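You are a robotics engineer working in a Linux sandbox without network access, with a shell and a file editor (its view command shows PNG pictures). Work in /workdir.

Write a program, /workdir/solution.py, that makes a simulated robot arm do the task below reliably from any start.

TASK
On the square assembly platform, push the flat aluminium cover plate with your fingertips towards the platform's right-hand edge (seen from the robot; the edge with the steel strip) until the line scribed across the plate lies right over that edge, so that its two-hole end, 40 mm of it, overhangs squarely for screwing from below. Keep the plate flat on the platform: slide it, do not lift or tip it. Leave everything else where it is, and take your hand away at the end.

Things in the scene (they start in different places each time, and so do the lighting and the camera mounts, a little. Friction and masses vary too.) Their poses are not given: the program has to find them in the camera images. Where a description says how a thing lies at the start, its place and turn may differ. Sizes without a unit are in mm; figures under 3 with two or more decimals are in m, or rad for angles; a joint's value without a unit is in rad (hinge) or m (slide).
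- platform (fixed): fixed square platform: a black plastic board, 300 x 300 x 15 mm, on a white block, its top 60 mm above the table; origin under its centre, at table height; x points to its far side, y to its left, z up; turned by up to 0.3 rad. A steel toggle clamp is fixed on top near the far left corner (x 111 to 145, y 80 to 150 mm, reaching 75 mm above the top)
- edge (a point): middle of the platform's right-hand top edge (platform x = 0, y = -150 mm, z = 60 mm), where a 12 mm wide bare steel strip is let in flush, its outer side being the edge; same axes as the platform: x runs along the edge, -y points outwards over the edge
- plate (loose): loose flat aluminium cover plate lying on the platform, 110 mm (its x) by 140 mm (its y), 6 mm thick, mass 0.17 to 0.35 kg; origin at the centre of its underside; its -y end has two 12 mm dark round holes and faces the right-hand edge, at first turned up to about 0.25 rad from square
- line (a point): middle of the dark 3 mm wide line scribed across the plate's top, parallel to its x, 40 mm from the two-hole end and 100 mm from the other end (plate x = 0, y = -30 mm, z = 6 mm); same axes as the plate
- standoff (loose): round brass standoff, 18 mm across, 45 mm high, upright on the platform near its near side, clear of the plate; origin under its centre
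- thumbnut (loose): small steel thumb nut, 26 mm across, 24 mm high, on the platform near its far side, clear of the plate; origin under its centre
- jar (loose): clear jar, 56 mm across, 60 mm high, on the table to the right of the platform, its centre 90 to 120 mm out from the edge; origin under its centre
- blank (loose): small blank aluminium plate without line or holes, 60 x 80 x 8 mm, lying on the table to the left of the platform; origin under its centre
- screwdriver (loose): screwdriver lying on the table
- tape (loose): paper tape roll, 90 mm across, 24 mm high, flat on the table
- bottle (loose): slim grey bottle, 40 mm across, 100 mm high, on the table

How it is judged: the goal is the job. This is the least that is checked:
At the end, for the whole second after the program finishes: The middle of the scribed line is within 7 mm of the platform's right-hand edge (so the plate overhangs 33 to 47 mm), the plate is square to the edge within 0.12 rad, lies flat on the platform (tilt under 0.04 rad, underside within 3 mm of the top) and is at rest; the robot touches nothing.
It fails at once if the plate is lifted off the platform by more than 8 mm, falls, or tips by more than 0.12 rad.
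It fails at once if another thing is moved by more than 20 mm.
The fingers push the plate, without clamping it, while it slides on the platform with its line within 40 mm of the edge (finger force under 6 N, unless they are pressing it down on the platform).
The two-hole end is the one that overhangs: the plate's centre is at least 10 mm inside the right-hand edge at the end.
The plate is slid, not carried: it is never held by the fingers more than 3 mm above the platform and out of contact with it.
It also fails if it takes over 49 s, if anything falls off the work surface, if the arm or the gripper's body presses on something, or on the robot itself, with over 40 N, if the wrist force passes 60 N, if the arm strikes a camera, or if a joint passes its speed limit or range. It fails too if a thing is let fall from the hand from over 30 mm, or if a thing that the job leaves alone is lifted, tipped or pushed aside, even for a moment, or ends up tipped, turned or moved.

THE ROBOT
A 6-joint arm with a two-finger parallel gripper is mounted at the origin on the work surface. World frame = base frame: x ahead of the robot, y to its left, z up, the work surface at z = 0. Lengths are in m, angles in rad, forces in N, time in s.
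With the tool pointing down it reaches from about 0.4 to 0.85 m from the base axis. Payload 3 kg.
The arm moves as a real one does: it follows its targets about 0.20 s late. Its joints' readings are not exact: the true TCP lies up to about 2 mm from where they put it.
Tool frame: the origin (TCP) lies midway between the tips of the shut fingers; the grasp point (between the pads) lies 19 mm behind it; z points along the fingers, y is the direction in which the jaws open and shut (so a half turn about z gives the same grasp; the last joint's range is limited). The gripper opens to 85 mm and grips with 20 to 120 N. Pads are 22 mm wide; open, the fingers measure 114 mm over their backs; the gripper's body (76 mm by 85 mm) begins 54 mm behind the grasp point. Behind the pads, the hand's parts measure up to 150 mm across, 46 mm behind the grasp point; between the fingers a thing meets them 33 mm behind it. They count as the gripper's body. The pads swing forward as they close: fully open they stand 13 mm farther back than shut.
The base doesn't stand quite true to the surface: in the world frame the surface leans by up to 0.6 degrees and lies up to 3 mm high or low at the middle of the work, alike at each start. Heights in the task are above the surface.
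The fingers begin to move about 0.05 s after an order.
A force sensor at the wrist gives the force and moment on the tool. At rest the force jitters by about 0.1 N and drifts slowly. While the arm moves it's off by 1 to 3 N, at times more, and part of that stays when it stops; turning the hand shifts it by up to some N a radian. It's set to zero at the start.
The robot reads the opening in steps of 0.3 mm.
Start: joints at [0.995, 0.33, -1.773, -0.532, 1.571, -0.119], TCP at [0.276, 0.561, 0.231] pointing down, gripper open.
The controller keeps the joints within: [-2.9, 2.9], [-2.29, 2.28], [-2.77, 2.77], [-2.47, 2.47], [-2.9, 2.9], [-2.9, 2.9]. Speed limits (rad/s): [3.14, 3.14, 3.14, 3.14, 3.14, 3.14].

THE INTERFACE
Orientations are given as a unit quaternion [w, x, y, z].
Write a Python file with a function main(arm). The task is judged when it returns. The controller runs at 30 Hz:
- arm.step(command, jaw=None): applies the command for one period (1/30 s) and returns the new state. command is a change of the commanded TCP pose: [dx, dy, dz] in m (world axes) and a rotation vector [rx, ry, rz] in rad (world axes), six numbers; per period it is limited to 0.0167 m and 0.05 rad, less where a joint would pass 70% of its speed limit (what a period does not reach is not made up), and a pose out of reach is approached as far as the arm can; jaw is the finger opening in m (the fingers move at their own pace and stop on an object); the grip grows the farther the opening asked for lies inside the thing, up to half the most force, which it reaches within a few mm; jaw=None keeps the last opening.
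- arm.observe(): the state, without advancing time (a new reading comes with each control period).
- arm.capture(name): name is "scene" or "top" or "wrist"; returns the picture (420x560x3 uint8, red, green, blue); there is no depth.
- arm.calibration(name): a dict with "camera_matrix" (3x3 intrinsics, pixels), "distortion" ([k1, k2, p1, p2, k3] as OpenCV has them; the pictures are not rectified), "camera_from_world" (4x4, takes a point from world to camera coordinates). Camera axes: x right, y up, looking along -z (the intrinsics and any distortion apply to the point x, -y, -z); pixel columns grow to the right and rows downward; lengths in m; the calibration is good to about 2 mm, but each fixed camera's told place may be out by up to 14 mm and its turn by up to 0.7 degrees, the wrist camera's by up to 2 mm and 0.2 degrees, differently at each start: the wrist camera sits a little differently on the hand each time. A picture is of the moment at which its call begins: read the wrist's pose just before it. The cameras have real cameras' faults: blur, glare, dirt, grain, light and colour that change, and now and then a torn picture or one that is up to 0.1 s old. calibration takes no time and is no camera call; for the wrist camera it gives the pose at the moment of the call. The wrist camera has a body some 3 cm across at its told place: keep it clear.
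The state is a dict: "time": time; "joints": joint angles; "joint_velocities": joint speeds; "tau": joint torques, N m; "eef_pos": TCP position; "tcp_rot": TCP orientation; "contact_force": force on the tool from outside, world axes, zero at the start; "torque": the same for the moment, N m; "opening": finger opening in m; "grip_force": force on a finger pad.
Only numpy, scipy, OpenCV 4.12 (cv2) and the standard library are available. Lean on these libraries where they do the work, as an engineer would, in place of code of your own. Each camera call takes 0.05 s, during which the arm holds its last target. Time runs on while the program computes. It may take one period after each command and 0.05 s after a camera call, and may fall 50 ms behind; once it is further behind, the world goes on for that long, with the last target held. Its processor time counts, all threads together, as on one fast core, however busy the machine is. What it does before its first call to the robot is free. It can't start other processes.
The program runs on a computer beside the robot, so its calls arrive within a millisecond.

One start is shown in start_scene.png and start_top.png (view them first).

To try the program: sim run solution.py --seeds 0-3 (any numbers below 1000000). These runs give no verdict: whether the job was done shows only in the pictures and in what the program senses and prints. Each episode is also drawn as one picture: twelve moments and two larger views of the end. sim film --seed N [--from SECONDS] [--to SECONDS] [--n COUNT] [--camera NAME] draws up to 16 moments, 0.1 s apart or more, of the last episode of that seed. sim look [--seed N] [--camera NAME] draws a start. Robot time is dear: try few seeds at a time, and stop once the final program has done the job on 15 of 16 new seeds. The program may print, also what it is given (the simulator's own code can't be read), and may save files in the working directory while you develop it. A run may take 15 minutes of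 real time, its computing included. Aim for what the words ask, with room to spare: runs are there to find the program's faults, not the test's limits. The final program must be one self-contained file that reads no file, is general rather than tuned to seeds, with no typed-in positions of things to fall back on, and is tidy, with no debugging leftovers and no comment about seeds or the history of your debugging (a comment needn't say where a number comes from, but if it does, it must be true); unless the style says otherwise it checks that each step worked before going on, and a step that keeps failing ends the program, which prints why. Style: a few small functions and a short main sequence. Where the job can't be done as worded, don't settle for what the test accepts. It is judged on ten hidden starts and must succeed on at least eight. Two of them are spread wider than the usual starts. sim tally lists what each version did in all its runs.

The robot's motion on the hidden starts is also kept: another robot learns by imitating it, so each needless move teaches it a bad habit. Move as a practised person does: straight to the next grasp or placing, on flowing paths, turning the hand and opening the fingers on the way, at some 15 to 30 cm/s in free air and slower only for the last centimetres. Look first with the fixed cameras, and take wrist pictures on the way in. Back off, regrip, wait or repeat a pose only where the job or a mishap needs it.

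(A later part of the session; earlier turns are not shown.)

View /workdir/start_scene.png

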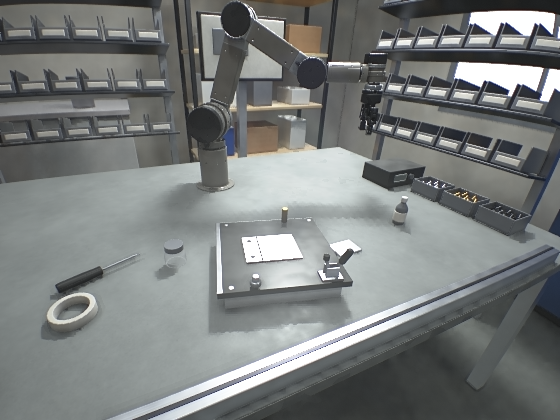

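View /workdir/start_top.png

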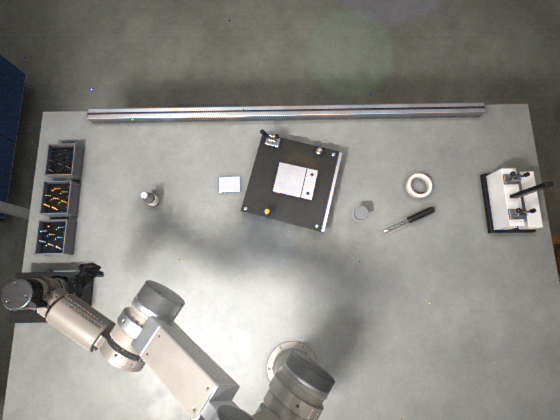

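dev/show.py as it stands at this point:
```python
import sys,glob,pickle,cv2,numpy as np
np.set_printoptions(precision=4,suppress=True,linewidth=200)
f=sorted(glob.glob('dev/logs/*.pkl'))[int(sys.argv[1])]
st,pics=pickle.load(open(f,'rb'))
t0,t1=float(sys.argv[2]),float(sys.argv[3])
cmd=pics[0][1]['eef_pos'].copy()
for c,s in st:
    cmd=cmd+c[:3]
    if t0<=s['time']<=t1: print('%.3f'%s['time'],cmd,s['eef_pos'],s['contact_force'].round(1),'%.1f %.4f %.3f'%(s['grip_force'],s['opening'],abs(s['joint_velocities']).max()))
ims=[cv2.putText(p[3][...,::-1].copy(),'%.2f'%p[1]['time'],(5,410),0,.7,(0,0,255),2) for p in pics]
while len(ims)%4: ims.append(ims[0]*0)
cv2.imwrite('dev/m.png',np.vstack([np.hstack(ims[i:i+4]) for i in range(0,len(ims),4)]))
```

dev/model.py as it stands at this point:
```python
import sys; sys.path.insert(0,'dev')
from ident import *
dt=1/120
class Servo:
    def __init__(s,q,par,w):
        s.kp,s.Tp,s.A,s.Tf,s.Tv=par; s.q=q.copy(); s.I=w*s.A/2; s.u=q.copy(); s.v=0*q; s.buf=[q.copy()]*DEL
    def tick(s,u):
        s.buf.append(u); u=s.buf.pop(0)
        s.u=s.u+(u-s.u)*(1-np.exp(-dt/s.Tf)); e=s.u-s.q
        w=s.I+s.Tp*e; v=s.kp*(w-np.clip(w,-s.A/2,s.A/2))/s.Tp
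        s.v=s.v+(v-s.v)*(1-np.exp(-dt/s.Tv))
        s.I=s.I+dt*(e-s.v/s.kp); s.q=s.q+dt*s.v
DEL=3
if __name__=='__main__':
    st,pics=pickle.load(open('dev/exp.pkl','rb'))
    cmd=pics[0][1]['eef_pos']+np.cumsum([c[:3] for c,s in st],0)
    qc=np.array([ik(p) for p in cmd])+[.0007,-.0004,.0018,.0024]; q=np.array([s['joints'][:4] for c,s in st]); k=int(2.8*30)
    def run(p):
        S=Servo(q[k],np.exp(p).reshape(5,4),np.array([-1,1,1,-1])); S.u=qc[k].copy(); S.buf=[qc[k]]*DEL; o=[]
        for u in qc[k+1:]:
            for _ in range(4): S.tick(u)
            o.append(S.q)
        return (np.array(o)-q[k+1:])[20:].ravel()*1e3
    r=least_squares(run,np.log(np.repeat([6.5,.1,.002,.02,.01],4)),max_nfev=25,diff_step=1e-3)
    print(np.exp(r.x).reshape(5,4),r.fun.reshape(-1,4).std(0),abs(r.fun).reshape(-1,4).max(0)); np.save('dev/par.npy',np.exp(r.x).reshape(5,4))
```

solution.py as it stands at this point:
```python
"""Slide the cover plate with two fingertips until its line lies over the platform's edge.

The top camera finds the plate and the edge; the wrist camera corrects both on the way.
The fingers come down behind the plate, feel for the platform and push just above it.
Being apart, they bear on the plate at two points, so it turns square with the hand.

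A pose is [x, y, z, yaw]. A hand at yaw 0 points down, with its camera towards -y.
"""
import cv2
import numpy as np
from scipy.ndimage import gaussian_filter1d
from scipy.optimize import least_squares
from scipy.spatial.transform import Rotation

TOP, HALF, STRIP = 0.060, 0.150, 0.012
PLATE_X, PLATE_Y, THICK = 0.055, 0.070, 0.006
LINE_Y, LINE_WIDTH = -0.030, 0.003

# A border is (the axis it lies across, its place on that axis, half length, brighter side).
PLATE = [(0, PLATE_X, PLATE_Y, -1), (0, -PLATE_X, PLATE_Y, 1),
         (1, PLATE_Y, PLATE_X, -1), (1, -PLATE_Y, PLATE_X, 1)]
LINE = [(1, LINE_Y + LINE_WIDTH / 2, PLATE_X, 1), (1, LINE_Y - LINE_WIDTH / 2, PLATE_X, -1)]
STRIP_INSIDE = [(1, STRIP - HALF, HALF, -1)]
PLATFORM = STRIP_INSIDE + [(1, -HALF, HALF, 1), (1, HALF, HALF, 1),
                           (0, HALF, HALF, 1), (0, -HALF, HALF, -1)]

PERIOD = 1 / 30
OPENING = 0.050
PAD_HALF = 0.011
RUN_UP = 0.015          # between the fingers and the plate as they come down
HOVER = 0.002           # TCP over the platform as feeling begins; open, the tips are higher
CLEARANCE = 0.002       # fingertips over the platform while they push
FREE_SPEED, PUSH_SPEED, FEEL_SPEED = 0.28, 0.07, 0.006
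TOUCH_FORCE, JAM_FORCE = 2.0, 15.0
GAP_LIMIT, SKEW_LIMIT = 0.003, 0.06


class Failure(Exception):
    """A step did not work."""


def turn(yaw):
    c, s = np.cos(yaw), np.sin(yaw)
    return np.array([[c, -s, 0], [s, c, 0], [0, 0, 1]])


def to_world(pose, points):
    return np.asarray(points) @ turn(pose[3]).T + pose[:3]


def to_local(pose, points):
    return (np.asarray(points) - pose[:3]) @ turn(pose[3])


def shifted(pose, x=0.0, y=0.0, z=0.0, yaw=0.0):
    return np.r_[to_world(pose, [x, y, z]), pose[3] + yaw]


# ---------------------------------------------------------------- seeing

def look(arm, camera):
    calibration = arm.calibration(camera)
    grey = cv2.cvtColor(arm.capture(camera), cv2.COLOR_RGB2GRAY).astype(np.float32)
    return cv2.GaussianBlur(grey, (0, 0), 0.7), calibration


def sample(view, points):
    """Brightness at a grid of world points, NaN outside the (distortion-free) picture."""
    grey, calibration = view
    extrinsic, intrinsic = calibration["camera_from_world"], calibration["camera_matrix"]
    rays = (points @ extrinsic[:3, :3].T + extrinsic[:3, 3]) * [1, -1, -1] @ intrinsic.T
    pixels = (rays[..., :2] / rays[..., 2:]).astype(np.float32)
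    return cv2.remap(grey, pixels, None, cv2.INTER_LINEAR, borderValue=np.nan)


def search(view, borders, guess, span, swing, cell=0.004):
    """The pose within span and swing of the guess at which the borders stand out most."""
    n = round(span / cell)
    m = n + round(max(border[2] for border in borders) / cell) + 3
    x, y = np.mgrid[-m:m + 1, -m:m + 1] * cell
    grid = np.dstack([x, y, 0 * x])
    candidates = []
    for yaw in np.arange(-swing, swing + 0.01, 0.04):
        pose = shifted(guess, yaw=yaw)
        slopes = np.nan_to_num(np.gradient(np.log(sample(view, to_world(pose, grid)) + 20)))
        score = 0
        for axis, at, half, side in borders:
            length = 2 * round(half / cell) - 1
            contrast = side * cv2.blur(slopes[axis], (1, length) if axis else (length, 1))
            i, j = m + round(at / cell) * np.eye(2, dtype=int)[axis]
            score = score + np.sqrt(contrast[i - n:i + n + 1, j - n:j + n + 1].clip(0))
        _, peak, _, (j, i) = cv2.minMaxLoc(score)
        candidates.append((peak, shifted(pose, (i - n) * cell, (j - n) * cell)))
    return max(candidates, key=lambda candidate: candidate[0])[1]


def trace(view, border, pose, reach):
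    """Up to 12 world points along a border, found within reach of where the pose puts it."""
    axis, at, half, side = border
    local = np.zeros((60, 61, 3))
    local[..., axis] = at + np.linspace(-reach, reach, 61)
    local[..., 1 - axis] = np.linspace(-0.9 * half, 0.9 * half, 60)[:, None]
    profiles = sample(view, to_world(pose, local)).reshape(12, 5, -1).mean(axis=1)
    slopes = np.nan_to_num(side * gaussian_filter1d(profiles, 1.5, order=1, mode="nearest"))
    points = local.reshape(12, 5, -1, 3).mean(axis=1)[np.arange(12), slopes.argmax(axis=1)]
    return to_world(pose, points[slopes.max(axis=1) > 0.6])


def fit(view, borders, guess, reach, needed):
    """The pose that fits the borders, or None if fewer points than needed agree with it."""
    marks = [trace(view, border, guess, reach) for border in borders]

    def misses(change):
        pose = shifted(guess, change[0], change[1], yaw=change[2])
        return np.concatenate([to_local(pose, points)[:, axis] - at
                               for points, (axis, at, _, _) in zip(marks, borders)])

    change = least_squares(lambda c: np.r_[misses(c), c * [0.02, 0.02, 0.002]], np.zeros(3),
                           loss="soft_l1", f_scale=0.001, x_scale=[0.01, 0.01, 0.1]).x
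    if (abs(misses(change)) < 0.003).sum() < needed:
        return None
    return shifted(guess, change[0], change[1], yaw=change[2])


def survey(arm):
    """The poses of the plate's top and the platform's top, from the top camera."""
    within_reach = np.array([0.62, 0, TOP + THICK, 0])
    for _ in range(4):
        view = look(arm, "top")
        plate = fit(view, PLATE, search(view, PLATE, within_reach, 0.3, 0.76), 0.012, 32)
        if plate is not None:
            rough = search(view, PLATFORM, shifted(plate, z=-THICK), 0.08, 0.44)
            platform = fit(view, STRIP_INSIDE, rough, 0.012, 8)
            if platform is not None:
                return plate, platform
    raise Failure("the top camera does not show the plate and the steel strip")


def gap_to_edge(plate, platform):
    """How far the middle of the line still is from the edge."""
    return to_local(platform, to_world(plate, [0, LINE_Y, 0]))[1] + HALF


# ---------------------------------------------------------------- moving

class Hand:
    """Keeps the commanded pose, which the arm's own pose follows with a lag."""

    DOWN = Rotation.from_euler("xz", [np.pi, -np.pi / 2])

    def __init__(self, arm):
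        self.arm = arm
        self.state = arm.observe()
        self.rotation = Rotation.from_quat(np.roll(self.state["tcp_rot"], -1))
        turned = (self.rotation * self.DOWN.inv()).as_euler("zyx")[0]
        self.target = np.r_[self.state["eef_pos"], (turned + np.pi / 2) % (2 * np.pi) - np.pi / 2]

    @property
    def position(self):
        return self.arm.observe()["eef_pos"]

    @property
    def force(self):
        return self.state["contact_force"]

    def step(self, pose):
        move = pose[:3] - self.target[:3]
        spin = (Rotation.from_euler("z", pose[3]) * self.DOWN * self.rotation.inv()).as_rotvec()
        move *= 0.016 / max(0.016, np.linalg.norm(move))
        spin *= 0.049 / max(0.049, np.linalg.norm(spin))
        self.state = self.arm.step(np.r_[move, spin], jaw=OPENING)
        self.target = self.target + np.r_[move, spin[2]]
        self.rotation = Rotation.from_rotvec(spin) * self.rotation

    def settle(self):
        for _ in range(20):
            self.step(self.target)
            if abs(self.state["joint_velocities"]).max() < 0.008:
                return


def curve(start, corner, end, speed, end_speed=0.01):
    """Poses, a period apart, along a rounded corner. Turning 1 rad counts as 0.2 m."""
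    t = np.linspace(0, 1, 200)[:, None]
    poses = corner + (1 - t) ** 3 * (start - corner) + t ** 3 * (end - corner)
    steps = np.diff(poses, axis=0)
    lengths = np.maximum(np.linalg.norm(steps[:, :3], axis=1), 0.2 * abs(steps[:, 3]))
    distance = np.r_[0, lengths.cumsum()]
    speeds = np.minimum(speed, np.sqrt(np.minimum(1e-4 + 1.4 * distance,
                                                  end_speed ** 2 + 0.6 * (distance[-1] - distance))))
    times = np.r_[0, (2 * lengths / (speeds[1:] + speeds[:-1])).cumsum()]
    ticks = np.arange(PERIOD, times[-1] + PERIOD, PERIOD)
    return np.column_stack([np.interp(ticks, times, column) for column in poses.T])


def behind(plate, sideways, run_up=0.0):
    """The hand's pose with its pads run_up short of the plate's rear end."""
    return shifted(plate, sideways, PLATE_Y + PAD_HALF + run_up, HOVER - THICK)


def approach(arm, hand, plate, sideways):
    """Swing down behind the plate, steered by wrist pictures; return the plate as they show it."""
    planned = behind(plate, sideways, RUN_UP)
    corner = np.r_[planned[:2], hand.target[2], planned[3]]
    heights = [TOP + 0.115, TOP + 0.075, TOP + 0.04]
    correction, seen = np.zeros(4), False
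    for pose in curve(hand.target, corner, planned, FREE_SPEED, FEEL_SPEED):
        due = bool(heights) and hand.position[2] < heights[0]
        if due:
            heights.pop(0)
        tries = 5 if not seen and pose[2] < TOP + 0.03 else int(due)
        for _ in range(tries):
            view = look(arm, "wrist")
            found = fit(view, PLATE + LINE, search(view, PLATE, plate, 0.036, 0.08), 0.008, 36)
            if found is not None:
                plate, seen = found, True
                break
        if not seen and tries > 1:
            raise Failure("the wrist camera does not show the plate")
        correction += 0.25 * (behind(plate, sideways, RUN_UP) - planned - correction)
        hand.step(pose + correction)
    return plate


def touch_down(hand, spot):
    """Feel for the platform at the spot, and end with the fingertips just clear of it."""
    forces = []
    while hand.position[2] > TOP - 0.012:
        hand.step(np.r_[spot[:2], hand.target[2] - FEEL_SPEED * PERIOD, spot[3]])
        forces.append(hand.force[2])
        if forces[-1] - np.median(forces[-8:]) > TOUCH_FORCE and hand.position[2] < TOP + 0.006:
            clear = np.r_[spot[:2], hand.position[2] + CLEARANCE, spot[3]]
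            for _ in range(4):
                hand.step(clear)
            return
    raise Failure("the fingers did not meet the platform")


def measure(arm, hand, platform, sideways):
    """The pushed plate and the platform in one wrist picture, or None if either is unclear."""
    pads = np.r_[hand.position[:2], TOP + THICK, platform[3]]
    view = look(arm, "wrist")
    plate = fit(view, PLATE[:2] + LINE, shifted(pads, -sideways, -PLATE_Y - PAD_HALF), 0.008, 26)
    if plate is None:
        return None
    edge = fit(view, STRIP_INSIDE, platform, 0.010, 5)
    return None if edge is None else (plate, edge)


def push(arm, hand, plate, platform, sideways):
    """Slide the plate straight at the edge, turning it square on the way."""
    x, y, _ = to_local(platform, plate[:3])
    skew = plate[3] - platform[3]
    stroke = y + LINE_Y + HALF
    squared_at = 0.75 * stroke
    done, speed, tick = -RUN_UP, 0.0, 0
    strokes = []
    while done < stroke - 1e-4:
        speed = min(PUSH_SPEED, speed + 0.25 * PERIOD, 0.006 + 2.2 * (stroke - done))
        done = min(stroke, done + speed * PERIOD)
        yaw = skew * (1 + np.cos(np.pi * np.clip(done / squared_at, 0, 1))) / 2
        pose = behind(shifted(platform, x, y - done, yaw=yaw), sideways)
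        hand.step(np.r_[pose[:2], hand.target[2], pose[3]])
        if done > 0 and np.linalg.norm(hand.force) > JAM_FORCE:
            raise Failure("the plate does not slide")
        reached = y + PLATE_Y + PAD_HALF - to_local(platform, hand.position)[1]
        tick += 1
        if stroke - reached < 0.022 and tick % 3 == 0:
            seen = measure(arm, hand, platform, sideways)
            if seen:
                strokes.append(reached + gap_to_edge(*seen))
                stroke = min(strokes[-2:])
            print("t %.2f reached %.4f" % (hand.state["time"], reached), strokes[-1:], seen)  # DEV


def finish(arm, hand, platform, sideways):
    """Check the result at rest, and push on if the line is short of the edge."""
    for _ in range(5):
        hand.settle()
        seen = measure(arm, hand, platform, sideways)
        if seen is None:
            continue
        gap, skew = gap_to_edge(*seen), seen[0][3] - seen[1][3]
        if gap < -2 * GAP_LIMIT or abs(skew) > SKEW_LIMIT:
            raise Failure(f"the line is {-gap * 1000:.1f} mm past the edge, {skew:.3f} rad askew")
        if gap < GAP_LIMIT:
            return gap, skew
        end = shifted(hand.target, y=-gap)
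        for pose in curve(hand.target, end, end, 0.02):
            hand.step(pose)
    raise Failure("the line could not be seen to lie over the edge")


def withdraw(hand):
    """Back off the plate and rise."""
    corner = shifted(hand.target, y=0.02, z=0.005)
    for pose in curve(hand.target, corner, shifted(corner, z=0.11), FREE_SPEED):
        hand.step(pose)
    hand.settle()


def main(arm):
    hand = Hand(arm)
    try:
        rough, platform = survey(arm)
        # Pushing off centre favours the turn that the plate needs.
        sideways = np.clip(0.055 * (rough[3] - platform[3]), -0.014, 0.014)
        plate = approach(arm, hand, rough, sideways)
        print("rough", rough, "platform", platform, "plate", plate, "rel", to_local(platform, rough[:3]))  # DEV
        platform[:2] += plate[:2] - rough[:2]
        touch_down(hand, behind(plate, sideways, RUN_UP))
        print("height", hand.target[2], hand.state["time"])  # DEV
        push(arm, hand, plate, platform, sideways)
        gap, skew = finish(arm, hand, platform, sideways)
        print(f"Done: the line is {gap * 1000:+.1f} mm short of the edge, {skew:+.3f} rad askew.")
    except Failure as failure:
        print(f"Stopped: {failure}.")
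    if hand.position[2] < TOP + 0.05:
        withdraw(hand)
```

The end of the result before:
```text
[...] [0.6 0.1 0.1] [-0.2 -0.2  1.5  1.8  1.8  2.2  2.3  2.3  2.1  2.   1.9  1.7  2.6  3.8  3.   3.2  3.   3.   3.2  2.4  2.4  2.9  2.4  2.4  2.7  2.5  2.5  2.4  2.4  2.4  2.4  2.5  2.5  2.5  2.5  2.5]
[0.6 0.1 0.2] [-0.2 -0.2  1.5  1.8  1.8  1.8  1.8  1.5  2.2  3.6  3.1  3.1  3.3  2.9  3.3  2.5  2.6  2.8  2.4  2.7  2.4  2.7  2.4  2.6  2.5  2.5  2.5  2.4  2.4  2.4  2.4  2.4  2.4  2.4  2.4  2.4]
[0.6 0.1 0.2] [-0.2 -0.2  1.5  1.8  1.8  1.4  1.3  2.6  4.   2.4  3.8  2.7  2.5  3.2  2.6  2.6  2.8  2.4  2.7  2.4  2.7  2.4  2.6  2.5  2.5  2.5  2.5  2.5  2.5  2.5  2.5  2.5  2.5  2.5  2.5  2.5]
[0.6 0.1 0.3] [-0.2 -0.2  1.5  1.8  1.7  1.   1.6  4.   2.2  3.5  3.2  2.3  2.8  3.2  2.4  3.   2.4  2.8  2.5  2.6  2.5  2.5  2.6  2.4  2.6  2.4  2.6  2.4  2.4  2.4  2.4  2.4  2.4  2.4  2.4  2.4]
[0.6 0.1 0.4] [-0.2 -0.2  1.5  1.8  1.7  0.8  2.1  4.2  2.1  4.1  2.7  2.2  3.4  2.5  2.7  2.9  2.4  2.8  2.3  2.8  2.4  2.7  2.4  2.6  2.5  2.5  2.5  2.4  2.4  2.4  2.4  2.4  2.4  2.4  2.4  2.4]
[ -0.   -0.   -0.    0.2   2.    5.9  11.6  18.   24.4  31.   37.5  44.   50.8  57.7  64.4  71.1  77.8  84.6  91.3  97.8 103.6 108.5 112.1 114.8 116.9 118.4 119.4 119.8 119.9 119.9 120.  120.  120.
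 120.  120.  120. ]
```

```bash
cd /workdir; python - <<'E'
s=open('solution.py').read()
s=s.replace("CLEARANCE = 0.002 ","CLEARANCE = 0.0023")
s=s.replace('''        self.state = arm.observe()
''','''        self.state = arm.observe()
        self.climb = 0.0
''')
s=s.replace('''        self.state = self.arm.step(np.r_[move, spin], jaw=OPENING)
''','''        before, self.state = self.state, self.arm.step(np.r_[move, spin], jaw=OPENING)
        self.climb = ((self.state["eef_pos"][2] - before["eef_pos"][2])
                      / (self.state["time"] - before["time"]))
''')
a=s.index("    def settle"); b=s.index("def curve")
s=s[:a]+'''    def skim(self, pose):
        """Step with feedback on the height, which sticking joints would put millimetres off."""
        lift = 1.2 * (pose[2] - self.position[2]) - 0.12 * self.climb
        self.step(shifted(pose, z=lift))


'''+s[b:]
a=s.index("def touch_down"); b=s.index("def measure")
s=s[:a]+'''def touch_down(hand, spot):
    """Feel for the platform at the spot and rise just clear of it; return that height."""
    forces = []
    while len(forces) < 4 or forces[-1] - np.median(forces[-8:]) < TOUCH_FORCE:
        if hand.target[2] < TOP - 0.015:
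            raise Failure("the fingers did not meet the platform")
        hand.step(np.r_[spot[:2], hand.target[2] - FEEL_SPEED * PERIOD, spot[3]])
        if hand.position[2] < TOP + 0.005:
            forces.append(hand.force[2])
    height = hand.position[2] + CLEARANCE
    for _ in range(30):
        hand.skim(np.r_[spot[:2], height, spot[3]])
        if hand.position[2] > height - 0.8 * CLEARANCE:
            return height
    raise Failure("the fingers did not come clear of the platform")


'''+s[b:]
a=s.index("def push"); b=s.index("def main")
s=s[:a]+'''def push(arm, hand, plate, platform, sideways, height):
    """Slide the plate straight at the edge, turning it square on the way; return the last pose."""
    x, y, _ = to_local(platform, plate[:3])
    skew = plate[3] - platform[3]
    stroke = y + LINE_Y + HALF
    squared_at = 0.75 * stroke
    done, speed = -RUN_UP, 0.0
    look_at, strokes = [0.022, 0.014, 0.007], []
    while done < stroke:
        speed = min(PUSH_SPEED, speed + 0.15 * PERIOD, 0.006 + 2.2 * (stroke - done))
        done += speed * PERIOD
        yaw = skew * (1 + np.cos(np.pi * np.clip(done / squared_at, 0, 1))) / 2
        pose = behind(shifted(platform, x, y - done, yaw=yaw), sideways)
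        pose[2] = height
        hand.skim(pose)
        if np.linalg.norm(hand.force) > JAM_FORCE:
            raise Failure("the plate does not slide")
        reached = y + PLATE_Y + PAD_HALF - to_local(platform, hand.position)[1]
        if look_at and stroke - reached < look_at[0]:
            look_at.pop(0)
            seen = measure(arm, hand, platform, sideways)
            if seen:
                # A late picture overstates the gap, and a short push can still be made up.
                strokes.append(reached + gap_to_edge(*seen))
                stroke = min(strokes[-2:])
            print("t %.2f reached %.4f prior %.4f" % (hand.state["time"], reached, y + LINE_Y + HALF), np.array(strokes[-1:]), seen)  # DEV
    return pose


def finish(arm, hand, pose, platform, sideways):
    """Check the result, and push on if the line is short of the edge."""
    for _ in range(5):
        for _ in range(8):
            hand.skim(pose)
        seen = measure(arm, hand, platform, sideways)
        if seen is None:
            continue
        gap, skew = gap_to_edge(*seen), seen[0][3] - seen[1][3]
        if gap < -2 * GAP_LIMIT or abs(skew) > SKEW_LIMIT:
            raise Failure(f"the line is {-gap * 1000:.1f} mm past the edge, {skew:.3f} rad askew")
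        if gap < GAP_LIMIT:
            return gap, skew
        end = shifted(pose, y=-gap)
        for pose in curve(pose, end, end, 0.02):
            hand.skim(pose)
    raise Failure("the line could not be seen to lie over the edge")


def withdraw(hand):
    """Back off the plate and rise."""
    corner = shifted(hand.target, y=0.02, z=0.015)
    for pose in curve(hand.target, corner, shifted(corner, z=0.10), FREE_SPEED):
        hand.step(pose)


'''+s[b:]
s=s.replace("        touch_down(hand,","        height = touch_down(hand,").replace('"height", hand.target[2]','"height", height')
s=s.replace("        push(arm, hand, plate, platform, sideways)","        pose = push(arm, hand, plate, platform, sideways, height)").replace("= finish(arm, hand, platform","= finish(arm, hand, pose, platform")
s=s.replace("= 2.0, 15.0","= 2.0, 35.0")
open('solution.py','w').write(s)
E
cat solution.py dev/wrap.py > dev/run.py;  sim run dev/run.py --seeds 0; python dev/show.py -1 4.3 9.5
```

View /workdir/dev/m.png

```text
seed 0: ran (10.92 s, 0.19 s of it while the program computed)
  peaks (forces smoothed over 0.04 s; joint_speed as a share of its limit): {'wrist_N': 14.72, 'joint_speed': 0.33}
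  printed:
    rough [ 0.6837  0.1061  0.066  -0.1824] platform [ 0.6729  0.0982  0.06   -0.3002] plate [ 0.6724  0.1073  0.066  -0.176 ] rel [0.008  0.0107 0.006 ]
    height 0.05941978668175825 5.0583
    t 7.29 reached 0.1103 prior 0.1307 [0.1312] (array([ 0.6407,  0.0018,  0.066 , -0.2988]), array([ 0.6614,  0.0991,  0.06  , -0.2956]))
    t 7.47 reached 0.1174 prior 0.1307 [0.1309] (array([ 0.6385, -0.005 ,  0.066 , -0.2981]), array([ 0.6615,  0.0993,  0.06  , -0.2998]))
    t 7.79 reached 0.1242 prior 0.1307 [0.1334] (array([ 0.6371, -0.0111,  0.066 , -0.2978]), array([ 0.6609,  0.0975,  0.06  , -0.2996]))
    Done: the line is -0.5 mm short of the edge, -0.004 rad askew.
    /workdir/dev/logs/1799217739210.pkl
seed 0 drawn, picture: /workdir/pics/film_5_0.png
1 run
4.325 [0.6955 0.2007 0.057 ] [0.6958 0.2007 0.0588] [-0.4 -1.5 -0.4] 0.0 0.0499 0.014
4.358 [0.6955 0.2007 0.0568] [0.6958 0.2007 0.0586] [-0.2 -1.5 -0.6] 0.0 0.0499 0.013
4.392 [0.6955 0.2007 0.0566] [0.6958 0.2007 0.0584] [-0.4 -1.4 -0.4] 0.0 0.0499 0.013
4.425 [0.6955 0.2007 0.0564] [0.6958 0.2007 0.0582] [-0.5 -1.5 -0.4] 0.0 0.0499 0.012
4.458 [0.6955 0.2007 0.0562] [0.6958 0.2007 0.058 ] [-0.  -1.4 -0.5] 0.0 0.0499 0.012
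4.492 [0.6955 0.2007 0.056 ] [0.6958 0.2007 0.0578] [-0.2 -1.3 -0.5] 0.0 0.0499 0.012
4.525 [0.6955 0.2007 0.0558] [0.6958 0.2007 0.0576] [-0.1 -1.3 -0.3] 0.0 0.0499 0.013
4.558 [0.6955 0.2007 0.0556] [0.6958 0.2007 0.0574] [ 0.1 -1.2 -0.4] 0.0 0.0499 0.013
4.592 [0.6955 0.2007 0.0554] [0.6958 0.2007 0.0572] [-0.1 -1.6  0.4] 0.5 0.0499 0.016
4.625 [0.6955 0.2007 0.0552] [0.6959 0.2007 0.0571] [-4.8 -3.1  6.3] 3.3 0.0499 0.015
4.658 [0.6955 0.2007 0.0623] [0.6959 0.2007 0.0571] [-8.2 -4.  10.3] 5.2 0.0499 0.012
4.692 [0.6955 0.2007 0.0623] [0.696  0.2007 0.0571] [-9.9 -4.3 10.6] 5.3 0.0499 0.001
4.725 [0.6955 0.2007 0.0622] [0.696  0.2007 0.0571] [-9.6 -4.2 10.6] 5.3 0.0499 0.001
4.758 [0.6955 0.2007 0.0622] [0.696  0.2007 0.0571] [-9.8 -4.2 10.7] 5.4 0.0499 0.001
4.792 [0.6955 0.2007 0.0622] [0.696  0.2007 0.0571] [-9.8 -4.3 10.9] 5.5 0.0499 0.001
4.825 [0.6955 0.2007 0.0622] [0.696  0.2007 0.0571] [-9.9 -4.2 10.8] 5.5 0.0499 0.001
4.858 [0.6955 0.2007 0.0622] [0.696  0.2007 0.0571] [-9.9 -4.2 10.7] 5.5 0.0499 0.001
4.892 [0.6955 0.2007 0.0622] [0.696  0.2007 0.0571] [-9.7 -4.2 10.6] 5.5 0.0499 0.001
4.925 [0.6955 0.2007 0.0622] [0.6959 0.2007 0.0572] [ 0.4 -1.4  0.9] 0.1 0.0499 0.028
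4.958 [0.6955 0.2007 0.0617] [0.6958 0.2007 0.0572] [ 0.5 -1.4  0.7] 0.5 0.0499 0.035
4.992 [0.6955 0.2007 0.0622] [0.6956 0.2006 0.0572] [ 0.1 -1.8 -0.3] 0.0 0.0499 0.053
5.025 [0.6955 0.2007 0.0618] [0.6954 0.2006 0.0575] [-0.4 -1.6 -0.7] 0.0 0.0499 0.046
5.058 [0.6955 0.2007 0.0608] [0.6953 0.2006 0.058 ] [-0.3 -2.  -0.6] 0.0 0.0499 0.034
5.092 [0.6973 0.2001 0.0594] [0.6953 0.2006 0.0585] [-0.5 -1.6 -0.5] 0.0 0.0499 0.030
5.125 [0.6972 0.1998 0.0584] [0.6954 0.2006 0.059 ] [-1.1 -1.8 -0.1] 0.0 0.0499 0.015
5.158 [0.6971 0.1993 0.0583] [0.6954 0.2006 0.059 ] [-0.8 -2.  -0.6] 0.0 0.0499 0.010
5.192 [0.6969 0.1987 0.0598] [0.6953 0.2006 0.059 ] [-0.4 -1.9  0.1] 0.0 0.0499 0.001
5.225 [0.6966 0.1979 0.0601] [0.6953 0.2006 0.059 ] [-0.4 -1.8 -0.2] 0.0 0.0499 0.001
5.258 [0.6963 0.1969 0.06  ] [0.6953 0.2006 0.059 ] [-0.4 -2.  -0. ] 0.0 0.0499 0.021
5.292 [0.696  0.1958 0.06  ] [0.6953 0.2005 0.059 ] [-0.3 -1.8 -0. ] 0.0 0.0499 0.039
5.325 [0.6956 0.1945 0.0599] [0.6954 0.2001 0.059 ] [-0.4 -1.5 -0.7] 0.0 0.0499 0.026
5.358 [0.6951 0.1931 0.06  ] [0.6956 0.1994 0.059 ] [-0.4 -1.3  0.2] 0.0 0.0499 0.032
5.392 [0.6946 0.1915 0.06  ] [0.6959 0.1986 0.0591] [-1.  -1.  -1.5] 0.0 0.0499 0.037
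5.425 [0.6941 0.1898 0.0593] [0.6963 0.1977 0.0597] [ 0.2 -1.3  0.4] 0.0 0.0499 0.042
5.458 [0.6935 0.1879 0.0567] [0.6962 0.1966 0.06  ] [-0.5 -1.9  0.6] 0.0 0.0499 0.065
5.492 [0.6929 0.1858 0.0577] [0.6956 0.1953 0.0598] [-0.2 -2.   1. ] 0.0 0.0499 0.088
5.525 [0.6922 0.1836 0.0598] [0.6947 0.1939 0.059 ] [-0.1 -2.   1. ] 0.0 0.0499 0.108
5.558 [0.6915 0.1813 0.0627] [0.6939 0.1923 0.0582] [-0.1 -1.3  0.1] 0.0 0.0499 0.125
5.592 [0.6909 0.1791 0.0637] [0.6934 0.1906 0.0581] [-1.2 -1.  -0.3] 0.0 0.0499 0.129
5.625 [0.6903 0.1768 0.0614] [0.693  0.1888 0.0586] [-0.8 -1.1 -0.5] 0.0 0.0499 0.131
5.658 [0.6898 0.1745 0.0586] [0.6926 0.1869 0.0595] [ 0.2 -1.2  0.2] 0.0 0.0499 0.131
5.692 [0.6892 0.1723 0.0562] [0.6923 0.185  0.0603] [ 0.3 -1.1  1.2] 0.3 0.0499 0.134
5.725 [0.6887 0.17   0.0554] [0.692  0.183  0.0607] [ 0.9 -2.4  1.3] 0.0 0.0499 0.140
5.758 [0.6882 0.1677 0.0566] [0.6916 0.1809 0.0604] [ 0.  -2.   2.2] 0.8 0.0499 0.142
5.792 [0.6877 0.1654 0.059 ] [0.6913 0.1788 0.0601] [ 0.3 -0.2  8.5] 3.8 0.0499 0.156
5.825 [0.6873 0.1631 0.0596] [0.6911 0.1768 0.0601] [0.6 0.6 9.7] 4.4 0.0499 0.130
5.858 [0.6869 0.1608 0.0588] [0.6908 0.1746 0.0601] [0.7 0.7 9.2] 4.2 0.0499 0.131
5.892 [0.6864 0.1585 0.0585] [0.6902 0.1724 0.0602] [ 0.6 -0.5  9. ] 3.8 0.0499 0.131
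5.925 [0.686  0.1562 0.0583] [0.6897 0.1702 0.0602] [1.2 0.4 9.2] 3.6 0.0499 0.130
5.958 [0.6857 0.1539 0.0584] [0.6892 0.1679 0.0602] [1.1 0.7 8.2] 3.6 0.0499 0.127
5.992 [0.6853 0.1516 0.0585] [0.6887 0.1656 0.0602] [1.4 1.6 8.4] 3.7 0.0499 0.124
6.025 [0.6849 0.1492 0.0585] [0.6883 0.1633 0.0602] [0.3 1.3 8.9] 3.7 0.0499 0.120
6.058 [0.6846 0.1469 0.0585] [0.6878 0.1611 0.0602] [0.8 1.  8.1] 3.8 0.0499 0.117
6.092 [0.6842 0.1446 0.0585] [0.6874 0.1588 0.0602] [0.8 1.4 7.8] 3.8 0.0499 0.115
6.125 [0.6839 0.1422 0.0585] [0.687  0.1564 0.0602] [0.1 1.2 8.2] 3.8 0.0499 0.112
6.158 [0.6836 0.1399 0.0584] [0.6866 0.1541 0.0602] [-0.3  0.9  8.7] 3.8 0.0499 0.110
6.192 [0.6832 0.1375 0.0585] [0.6863 0.1518 0.0602] [ 0.2 -0.   8.6] 3.8 0.0499 0.106
6.225 [0.6829 0.1352 0.0585] [0.6859 0.1495 0.0602] [-0.4 -0.6  8.6] 3.9 0.0499 0.105
6.258 [0.6826 0.1328 0.0585] [0.6855 0.1472 0.0602] [-0.8 -0.   8.7] 3.9 0.0499 0.103
6.292 [0.6822 0.1305 0.0584] [0.6852 0.1448 0.0602] [-0.7 -0.2  9.1] 3.9 0.0499 0.101
6.325 [0.6819 0.1281 0.0584] [0.6849 0.1425 0.0602] [-0.7  0.3  9.8] 3.9 0.0499 0.100
6.358 [0.6815 0.1258 0.0584] [0.6845 0.1401 0.0602] [0.3 0.5 8.6] 3.9 0.0499 0.099
6.392 [0.6812 0.1235 0.0584] [0.6842 0.1378 0.0602] [0.4 0.4 8.5] 3.9 0.0499 0.100
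6.425 [0.6808 0.1211 0.0584] [0.6838 0.1355 0.0602] [-0.8  0.6  7.9] 4.0 0.0499 0.100
6.458 [0.6804 0.1188 0.0584] [0.6835 0.1331 0.0602] [0.1 0.6 8.3] 4.0 0.0499 0.099
6.492 [0.68   0.1164 0.0584] [0.6832 0.1308 0.0603] [-0.7  0.9  7.8] 4.0 0.0499 0.100
6.525 [0.6796 0.1141 0.0584] [0.6828 0.1284 0.0603] [-0.4 -0.3  8.6] 4.1 0.0499 0.100
6.558 [0.6791 0.1118 0.0584] [0.6824 0.1261 0.0603] [-1.4 -0.6  8.6] 4.1 0.0499 0.100
6.592 [0.6787 0.1095 0.0584] [0.6821 0.1237 0.0603] [-0.1  0.5  8.2] 4.1 0.0499 0.100
6.625 [0.6782 0.1072 0.0584] [0.6817 0.1214 0.0603] [-0.2  0.9  9.3] 4.1 0.0499 0.100
6.658 [0.6777 0.1049 0.0584] [0.6813 0.1191 0.0603] [1.8 1.1 9.1] 4.2 0.0499 0.100
6.692 [0.6772 0.1026 0.0584] [0.6809 0.1167 0.0603] [2.1 1.2 9.6] 4.2 0.0499 0.100
6.725 [0.6766 0.1003 0.0584] [0.6805 0.1144 0.0603] [1.1 0.8 9.7] 4.2 0.0499 0.101
6.758 [0.676  0.098  0.0584] [0.68   0.1121 0.0603] [0.  0.6 9.6] 4.2 0.0499 0.100
6.792 [0.6754 0.0957 0.0584] [0.6795 0.1098 0.0603] [0.1 0.4 9. ] 4.2 0.0499 0.101
6.825 [0.6748 0.0935 0.0584] [0.6791 0.1075 0.0603] [1.3 0.6 9.4] 4.3 0.0499 0.103
6.858 [0.6741 0.0912 0.0584] [0.6786 0.1052 0.0603] [ 0.9  0.7 10.2] 4.3 0.0499 0.105
6.892 [0.6735 0.089  0.0584] [0.678  0.1029 0.0603] [ 0.6  0.7 10.9] 4.3 0.0499 0.105
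6.925 [0.6728 0.0868 0.0583] [0.6775 0.1006 0.0603] [-0.5  1.4 10.6] 4.3 0.0499 0.107
6.958 [0.6721 0.0846 0.0583] [0.6769 0.0983 0.0603] [-0.1  0.5 10. ] 4.4 0.0499 0.109
6.992 [0.6714 0.0824 0.0583] [0.6763 0.0961 0.0603] [ 0.7  0.8 10. ] 4.4 0.0499 0.110
7.025 [0.6708 0.0804 0.0583] [0.6757 0.0938 0.0603] [0.3 0.1 3.3] 2.0 0.0499 0.122
7.058 [0.6702 0.0786 0.0586] [0.6745 0.0914 0.0596] [-0.8 -1.8  0.4] 0.0 0.0499 0.130
7.092 [0.6697 0.0769 0.0618] [0.6734 0.0891 0.0589] [-1.  -1.   0.3] 0.1 0.0499 0.121
7.125 [0.6692 0.0753 0.0624] [0.6726 0.0869 0.0587] [-0.5 -0.6  0.9] 0.3 0.0499 0.112
7.158 [0.6688 0.0738 0.0611] [0.6719 0.0848 0.0589] [ 0.1 -0.2  1.1] 0.1 0.0499 0.104
7.192 [0.6683 0.0725 0.0593] [0.6713 0.0828 0.0594] [-0.2 -0.7  0.2] 0.3 0.0499 0.094
7.225 [0.668  0.0712 0.0577] [0.6708 0.0809 0.0599] [-0.  -0.9 -0.4] 0.2 0.0499 0.088
7.258 [0.6676 0.07   0.0568] [0.6704 0.0791 0.0603] [-0.3 -0.7 -0.7] 0.2 0.0499 0.083
7.292 [0.6673 0.069  0.0572] [0.67   0.0774 0.0602] [-0.6 -1.4 -0.4] 0.2 0.0499 0.081
7.375 [0.6669 0.0679 0.0592] [0.6689 0.0737 0.0593] [ 0.4 -1.1  0.4] 0.3 0.0499 0.065
7.408 [0.6666 0.067  0.061 ] [0.6685 0.0726 0.0589] [-0.4 -0.7  0.8] 0.3 0.0499 0.053
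7.442 [0.6664 0.0661 0.0615] [0.6681 0.0716 0.0586] [-0.4 -0.6 -0.4] 0.3 0.0499 0.052
7.475 [0.6661 0.0653 0.0613] [0.6677 0.0706 0.0588] [-0.1 -1.  -1.1] 0.2 0.0499 0.047
7.558 [0.6659 0.0645 0.0585] [0.6672 0.0684 0.0602] [ 0.3 -0.8 -0.6] 0.2 0.0499 0.047
7.592 [0.6657 0.0638 0.0564] [0.6671 0.0677 0.0607] [ 0.  -1.2 -0. ] 0.1 0.0499 0.032
7.625 [0.6655 0.0632 0.0562] [0.6669 0.067  0.0607] [-0.1 -0.8  0.1] 0.3 0.0499 0.028
7.658 [0.6653 0.0626 0.0578] [0.6667 0.0664 0.0606] [-0.3 -0.5  1.6] 1.1 0.0499 0.065
7.692 [0.6651 0.062  0.0585] [0.6668 0.0658 0.0607] [-0.2 -0.2  1.4] 0.7 0.0499 0.064
7.725 [0.665  0.0615 0.0576] [0.6667 0.0652 0.0606] [-0.4 -0.2  1.1] 0.9 0.0499 0.040
7.758 [0.6648 0.0611 0.0581] [0.6666 0.0646 0.0605] [-0.  -0.2  1.5] 0.7 0.0499 0.029
7.792 [0.6647 0.0606 0.0586] [0.6663 0.064  0.0603] [0.4 0.3 2.3] 1.3 0.0499 0.029
7.875 [0.6646 0.0602 0.0597] [0.6656 0.0626 0.0596] [ 0.2 -0.8  0.6] 0.1 0.0499 0.023
7.908 [0.6644 0.0598 0.0603] [0.6654 0.0621 0.0593] [ 0.1 -0.4  1. ] 0.3 0.0499 0.020
7.942 [0.6643 0.0595 0.0604] [0.6652 0.0617 0.0591] [ 0.1 -0.5  0.9] 0.4 0.0499 0.017
7.975 [0.6642 0.0592 0.0607] [0.6649 0.0614 0.0588] [-0.3 -1.2  0.4] 0.3 0.0499 0.017
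8.008 [0.6641 0.0589 0.0609] [0.6647 0.061  0.0589] [-0.3 -1.4 -0.7] 0.2 0.0499 0.023
8.042 [0.6641 0.0586 0.0599] [0.6647 0.0607 0.0592] [-0.2 -0.8 -0.8] 0.2 0.0499 0.028
8.075 [0.664  0.0583 0.0584] [0.6647 0.0603 0.0597] [ 0.1 -0.5 -0.5] 0.2 0.0499 0.028
8.108 [0.6639 0.0581 0.0575] [0.6647 0.06   0.06  ] [ 0.1 -1.  -0. ] 0.2 0.0499 0.015
8.142 [0.6638 0.0579 0.0576] [0.6646 0.0597 0.06  ] [-0.2 -1.1  0.4] 0.3 0.0499 0.015
8.175 [0.6638 0.0577 0.0588] [0.6644 0.0594 0.0598] [-0.1 -0.6  0.7] 0.3 0.0499 0.014
8.208 [0.6638 0.0577 0.0597] [0.6642 0.0591 0.0596] [-0.4 -0.6  1. ] 0.4 0.0499 0.014
8.242 [0.6638 0.0577 0.0599] [0.664  0.0588 0.0594] [ 0. -1.  1.] 0.3 0.0499 0.012
8.275 [0.6638 0.0577 0.0601] [0.6638 0.0586 0.0593] [ 0.1 -1.   0.6] 0.3 0.0499 0.010
8.308 [0.6638 0.0577 0.0602] [0.6637 0.0584 0.0591] [-0.2 -1.2  0.8] 0.3 0.0499 0.008
8.342 [0.6638 0.0577 0.0602] [0.6636 0.0583 0.059 ] [-0.3 -1.2  1.4] 0.3 0.0499 0.006
8.375 [0.6638 0.0577 0.0602] [0.6636 0.0581 0.0591] [-0.4 -1.7 -0.6] 0.2 0.0499 0.017
8.408 [0.6638 0.0577 0.0595] [0.6636 0.0581 0.0594] [-0.6 -1.4 -0.1] 0.2 0.0499 0.017
8.442 [0.6638 0.0577 0.0583] [0.6637 0.058  0.0597] [-0.9 -1.3 -0.1] 0.2 0.0499 0.012
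8.525 [0.6639 0.0582 0.0588] [0.6638 0.0579 0.06  ] [-0.8 -1.  -0.5] 0.1 0.0499 0.036
8.558 [0.6643 0.0594 0.0597] [0.6641 0.0579 0.0602] [-0.2 -1.8  0.3] 0.0 0.0499 0.028
8.592 [0.6648 0.0611 0.061 ] [0.6642 0.0579 0.0603] [-0.3 -1.5  0. ] 0.0 0.0499 0.005
8.625 [0.6655 0.0634 0.063 ] [0.6642 0.0579 0.0603] [-0.4 -1.8 -0.2] 0.0 0.0499 0.001
8.658 [0.6664 0.0661 0.0655] [0.6642 0.0579 0.0603] [-0.5 -1.7 -0.2] 0.0 0.0499 0.001
8.692 [0.6673 0.069  0.069 ] [0.6642 0.0579 0.0603] [-0.5 -1.6  0.1] 0.0 0.0499 0.001
8.725 [0.6681 0.0716 0.0736] [0.6643 0.0579 0.0607] [ 0.5 -1.6  0.2] 0.0 0.0499 0.038
8.758 [0.6687 0.0735 0.0795] [0.6642 0.0579 0.0614] [-0.1 -2.1 -1. ] 0.0 0.0499 0.156
8.792 [0.6691 0.0747 0.0863] [0.6642 0.059  0.0626] [ 0.3 -2.2 -1.3] 0.0 0.0499 0.258
8.825 [0.6693 0.0755 0.0936] [0.6646 0.0608 0.0649] [-0.6 -1.4 -3. ] 0.0 0.0499 0.307
8.858 [0.6694 0.076  0.1008] [0.6653 0.0629 0.0683] [-1.2 -1.6 -2.6] 0.0 0.0499 0.345
8.892 [0.6695 0.0763 0.1075] [0.6661 0.065  0.0727] [-0.8 -2.6 -0.9] 0.0 0.0499 0.376
8.925 [0.6696 0.0765 0.114 ] [0.6669 0.0667 0.0777] [-1.3 -1.8  0.4] 0.0 0.0499 0.413
8.958 [0.6696 0.0766 0.1201] [0.6675 0.0681 0.0832] [-1.  -3.1 -0.6] 0.0 0.0499 0.442
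8.992 [0.6696 0.0766 0.1259] [0.6679 0.0693 0.0889] [-0.8 -2.9  1.4] 0.0 0.0499 0.459
9.025 [0.6697 0.0767 0.1314] [0.6683 0.0702 0.0949] [-0.5 -2.1  1.1] 0.0 0.0499 0.467
9.058 [0.6697 0.0767 0.1365] [0.6687 0.0709 0.1009] [-1.8 -2.4  0.3] 0.0 0.0499 0.467
9.092 [0.6697 0.0767 0.1413] [0.6689 0.0715 0.1069] [-1.5 -2.9  1. ] 0.0 0.0499 0.462
9.125 [0.6697 0.0768 0.1458] [0.6691 0.0719 0.1128] [ 0.1 -1.9  1.2] 0.0 0.0499 0.453
9.158 [0.6697 0.0768 0.1499] [0.6693 0.0722 0.1185] [ 0.4 -1.4  0.5] 0.0 0.0499 0.439
9.192 [0.6697 0.0768 0.1537] [0.6694 0.0725 0.124 ] [ 0.2 -3.2 -0.1] 0.0 0.0499 0.421
9.225 [0.6697 0.0768 0.1572] [0.6694 0.0727 0.1293] [-1.1 -1.9 -1.2] 0.0 0.0499 0.403
9.258 [0.6697 0.0768 0.1603] [0.6695 0.0728 0.1342] [ 0.1 -1.8  0.5] 0.0 0.0499 0.380
9.292 [0.6697 0.0768 0.1631] [0.6695 0.0729 0.1389] [ 0.4 -1.9 -0.7] 0.0 0.0499 0.360
9.325 [0.6697 0.0768 0.1656] [0.6695 0.073  0.1433] [ 0.4 -1.4  0.1] 0.0 0.0499 0.338
9.358 [0.6697 0.0768 0.1677] [0.6695 0.073  0.1474] [ 0.2 -0.8  0.2] 0.0 0.0499 0.313
9.392 [0.6697 0.0768 0.1695] [0.6695 0.0731 0.1511] [-1.5 -2.1  0.7] 0.0 0.0499 0.296
9.425 [0.6697 0.0768 0.1709] [0.6695 0.0732 0.1546] [-0.4 -1.5  1.5] 0.0 0.0499 0.284
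9.458 [0.6697 0.0768 0.172 ] [0.6695 0.0735 0.1578] [-0.5 -2.3  0.8] 0.0 0.0499 0.257
9.492 [0.6697 0.0768 0.1727] [0.6696 0.0739 0.1607] [-1.1 -1.6  0.5] 0.0 0.0499 0.228
```

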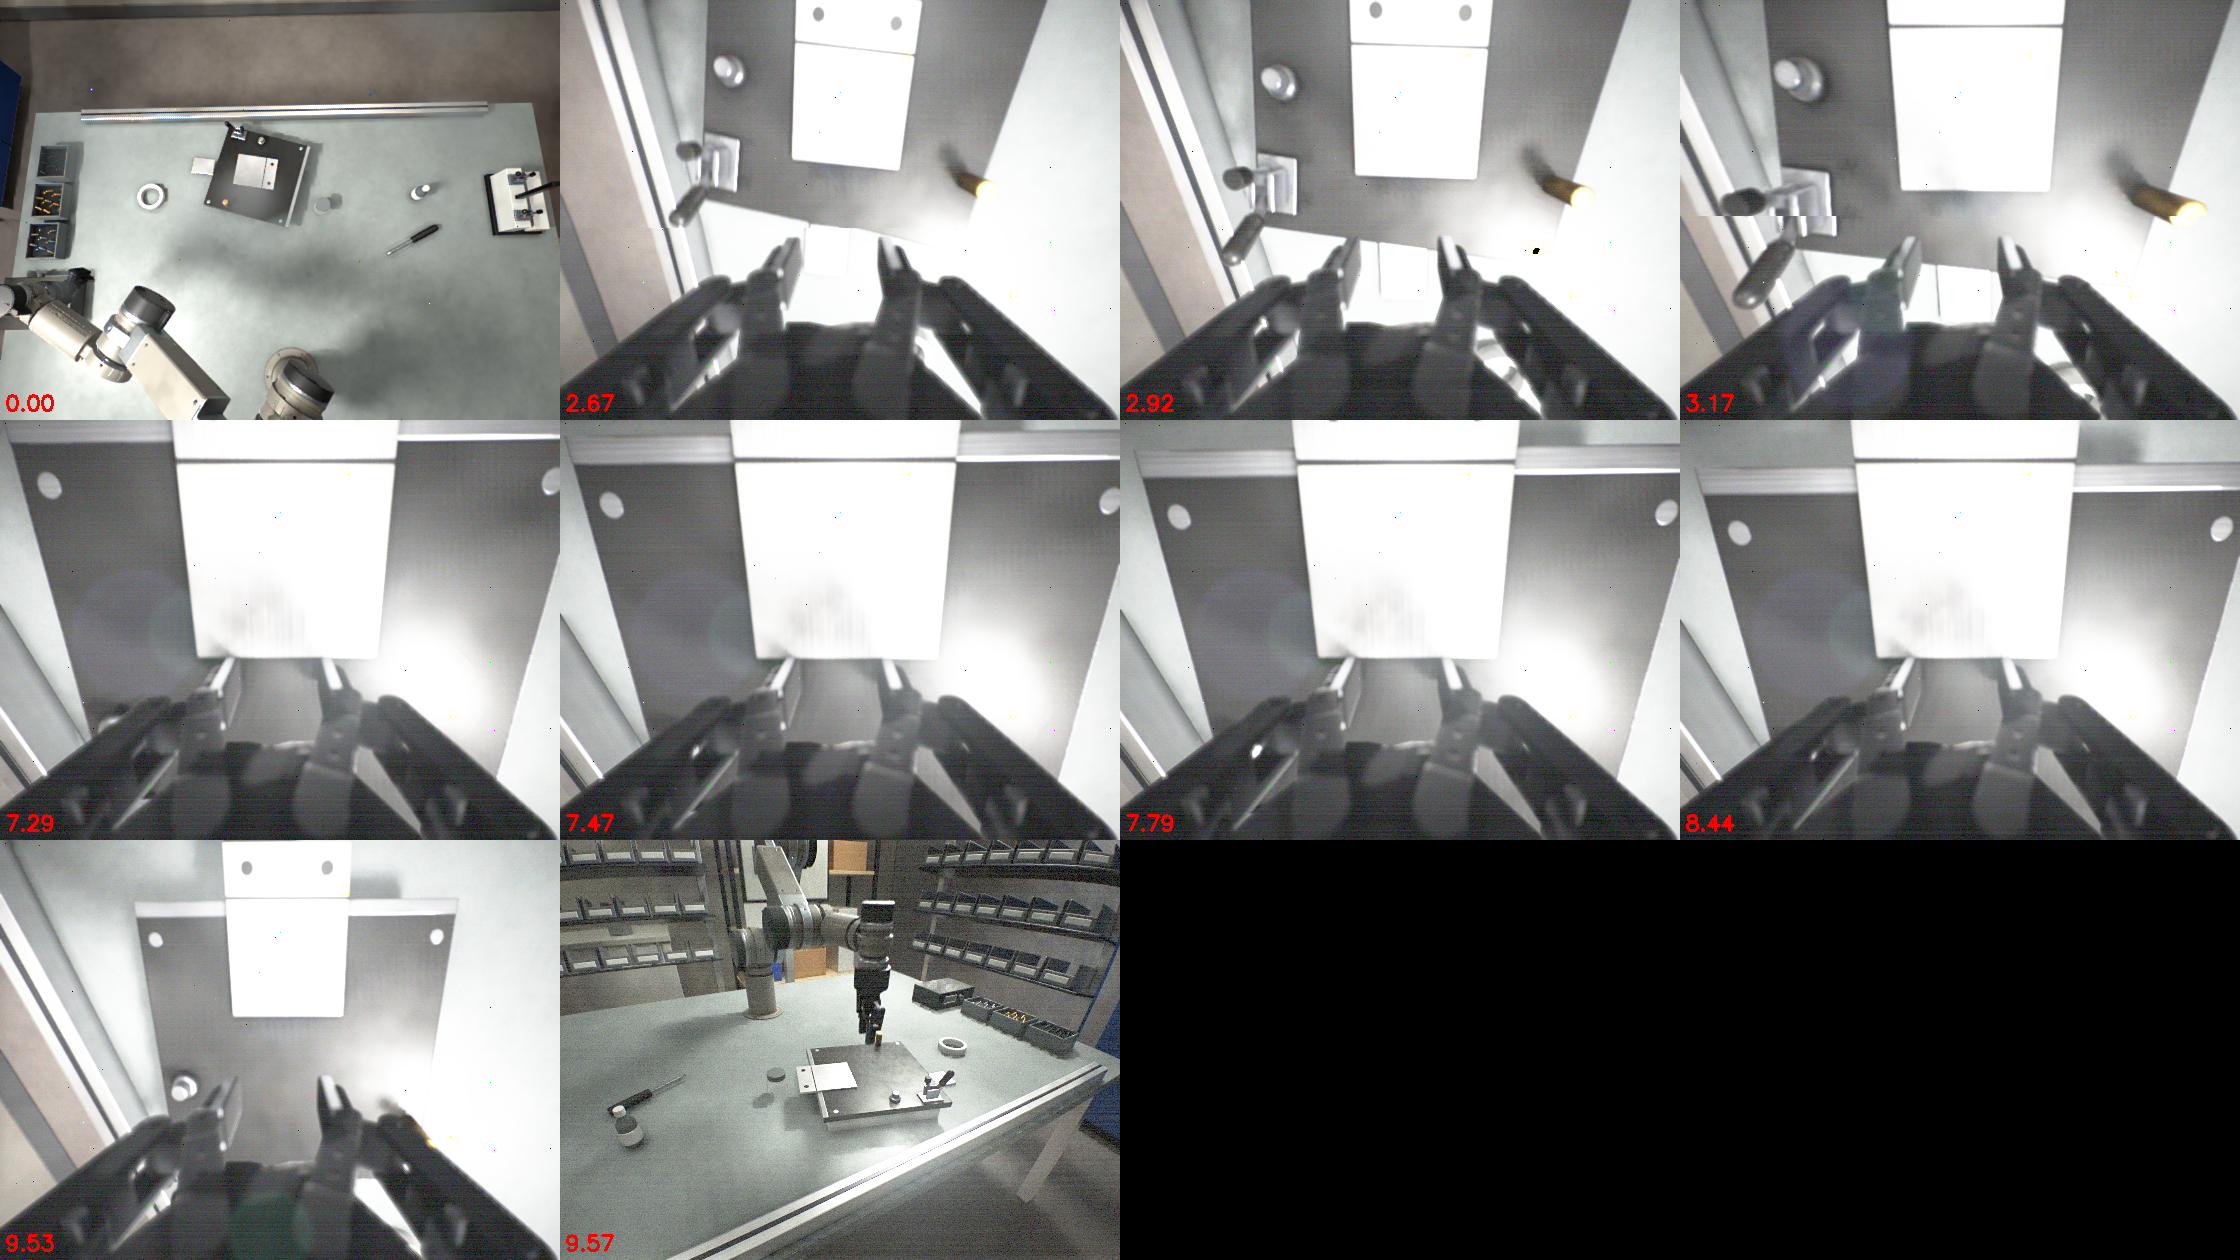

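```bash
cd /workdir; cat > dev/refit.py <<'E'
import sys; sys.path.insert(0,'dev')
import model
from model import *
def load(f,wins):
    st,pics=pickle.load(open(f,'rb'))
    cmd=pics[0][1]['eef_pos']+np.cumsum([c[:3] for c,s in st],0)
    t=np.array([s['time'] for c,s in st]); qc=np.array([ik(p) for p in cmd])+[.0007,-.0004,.0018,.0024]; q=np.array([s['joints'][:4] for c,s in st])
    w=np.zeros(len(t))
    for a,b,x in wins: w[(t>a)&(t<b)]=x
    return t,qc,q,w
D=[load('dev/exp.pkl',[(3.4,12.3,1),(14,16.3,1),(18,20.2,1)]),load('dev/logs/1799217739210.pkl',[(4.9,5.75,3),(7.2,9.5,3)])]
def run(p,out=False):
  R_=[]
  for t,qc,q,w in D:
    k=np.searchsorted(t,2.8); S=Servo(q[k],np.exp(p).reshape(5,4),np.array([-1,1,1,-1])); S.u=qc[k].copy(); S.buf=[qc[k]]*model.DEL; o=[]
    for i in range(k+1,len(t)):
        n=round((t[i]-t[i-1])*120)
        for j in range(n): S.tick(qc[i] if j>=n-4 else qc[i-1])
        o.append(S.q)
    R_.append(((np.array(o)-q[k+1:])*w[k+1:,None]).ravel()*1e3)
  return np.concatenate(R_)
model.DEL=int(sys.argv[1])
r=least_squares(run,np.log(np.load('dev/par.npy').ravel()),max_nfev=25,diff_step=1e-3,loss='soft_l1')
print(model.DEL,r.cost,np.exp(r.x).reshape(5,4)); np.save('dev/par%d.npy'%model.DEL,np.exp(r.x).reshape(5,4))
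E
for d in 1 2 3 4; do OMP_NUM_THREADS=1 python dev/refit.py $d & done; wait
```

```text
2 880.3646359756551 [[7.8838 8.6527 9.6453 9.1079]
 [0.3944 0.2275 0.1918 0.1863]
 [0.0049 0.0027 0.0027 0.0026]
 [0.0719 0.0948 0.1063 0.107 ]
 [0.0206 0.0378 0.0334 0.0251]]
1 943.8033991886571 [[8.0145 8.0465 9.2072 8.5369]
 [0.4096 0.2403 0.1966 0.1991]
 [0.005  0.0028 0.0027 0.0027]
 [0.0819 0.0956 0.1108 0.1089]
 [0.0224 0.0436 0.0403 0.0325]]
4 786.2267779227831 [[ 7.6531  9.709  11.0269 12.6738]
 [ 0.3847  0.1842  0.1986  0.1893]
 [ 0.0049  0.0026  0.0027  0.0025]
 [ 0.052   0.0876  0.1007  0.1202]
 [ 0.0184  0.0179  0.0221  0.0133]]
3 827.2975494442264 [[ 7.7567  9.2528 10.3096 10.0544]
 [ 0.3865  0.2024  0.1953  0.1758]
 [ 0.0049  0.0027  0.0027  0.0025]
 [ 0.0618  0.092   0.1036  0.1082]
 [ 0.0193  0.0268  0.0279  0.0174]]
```

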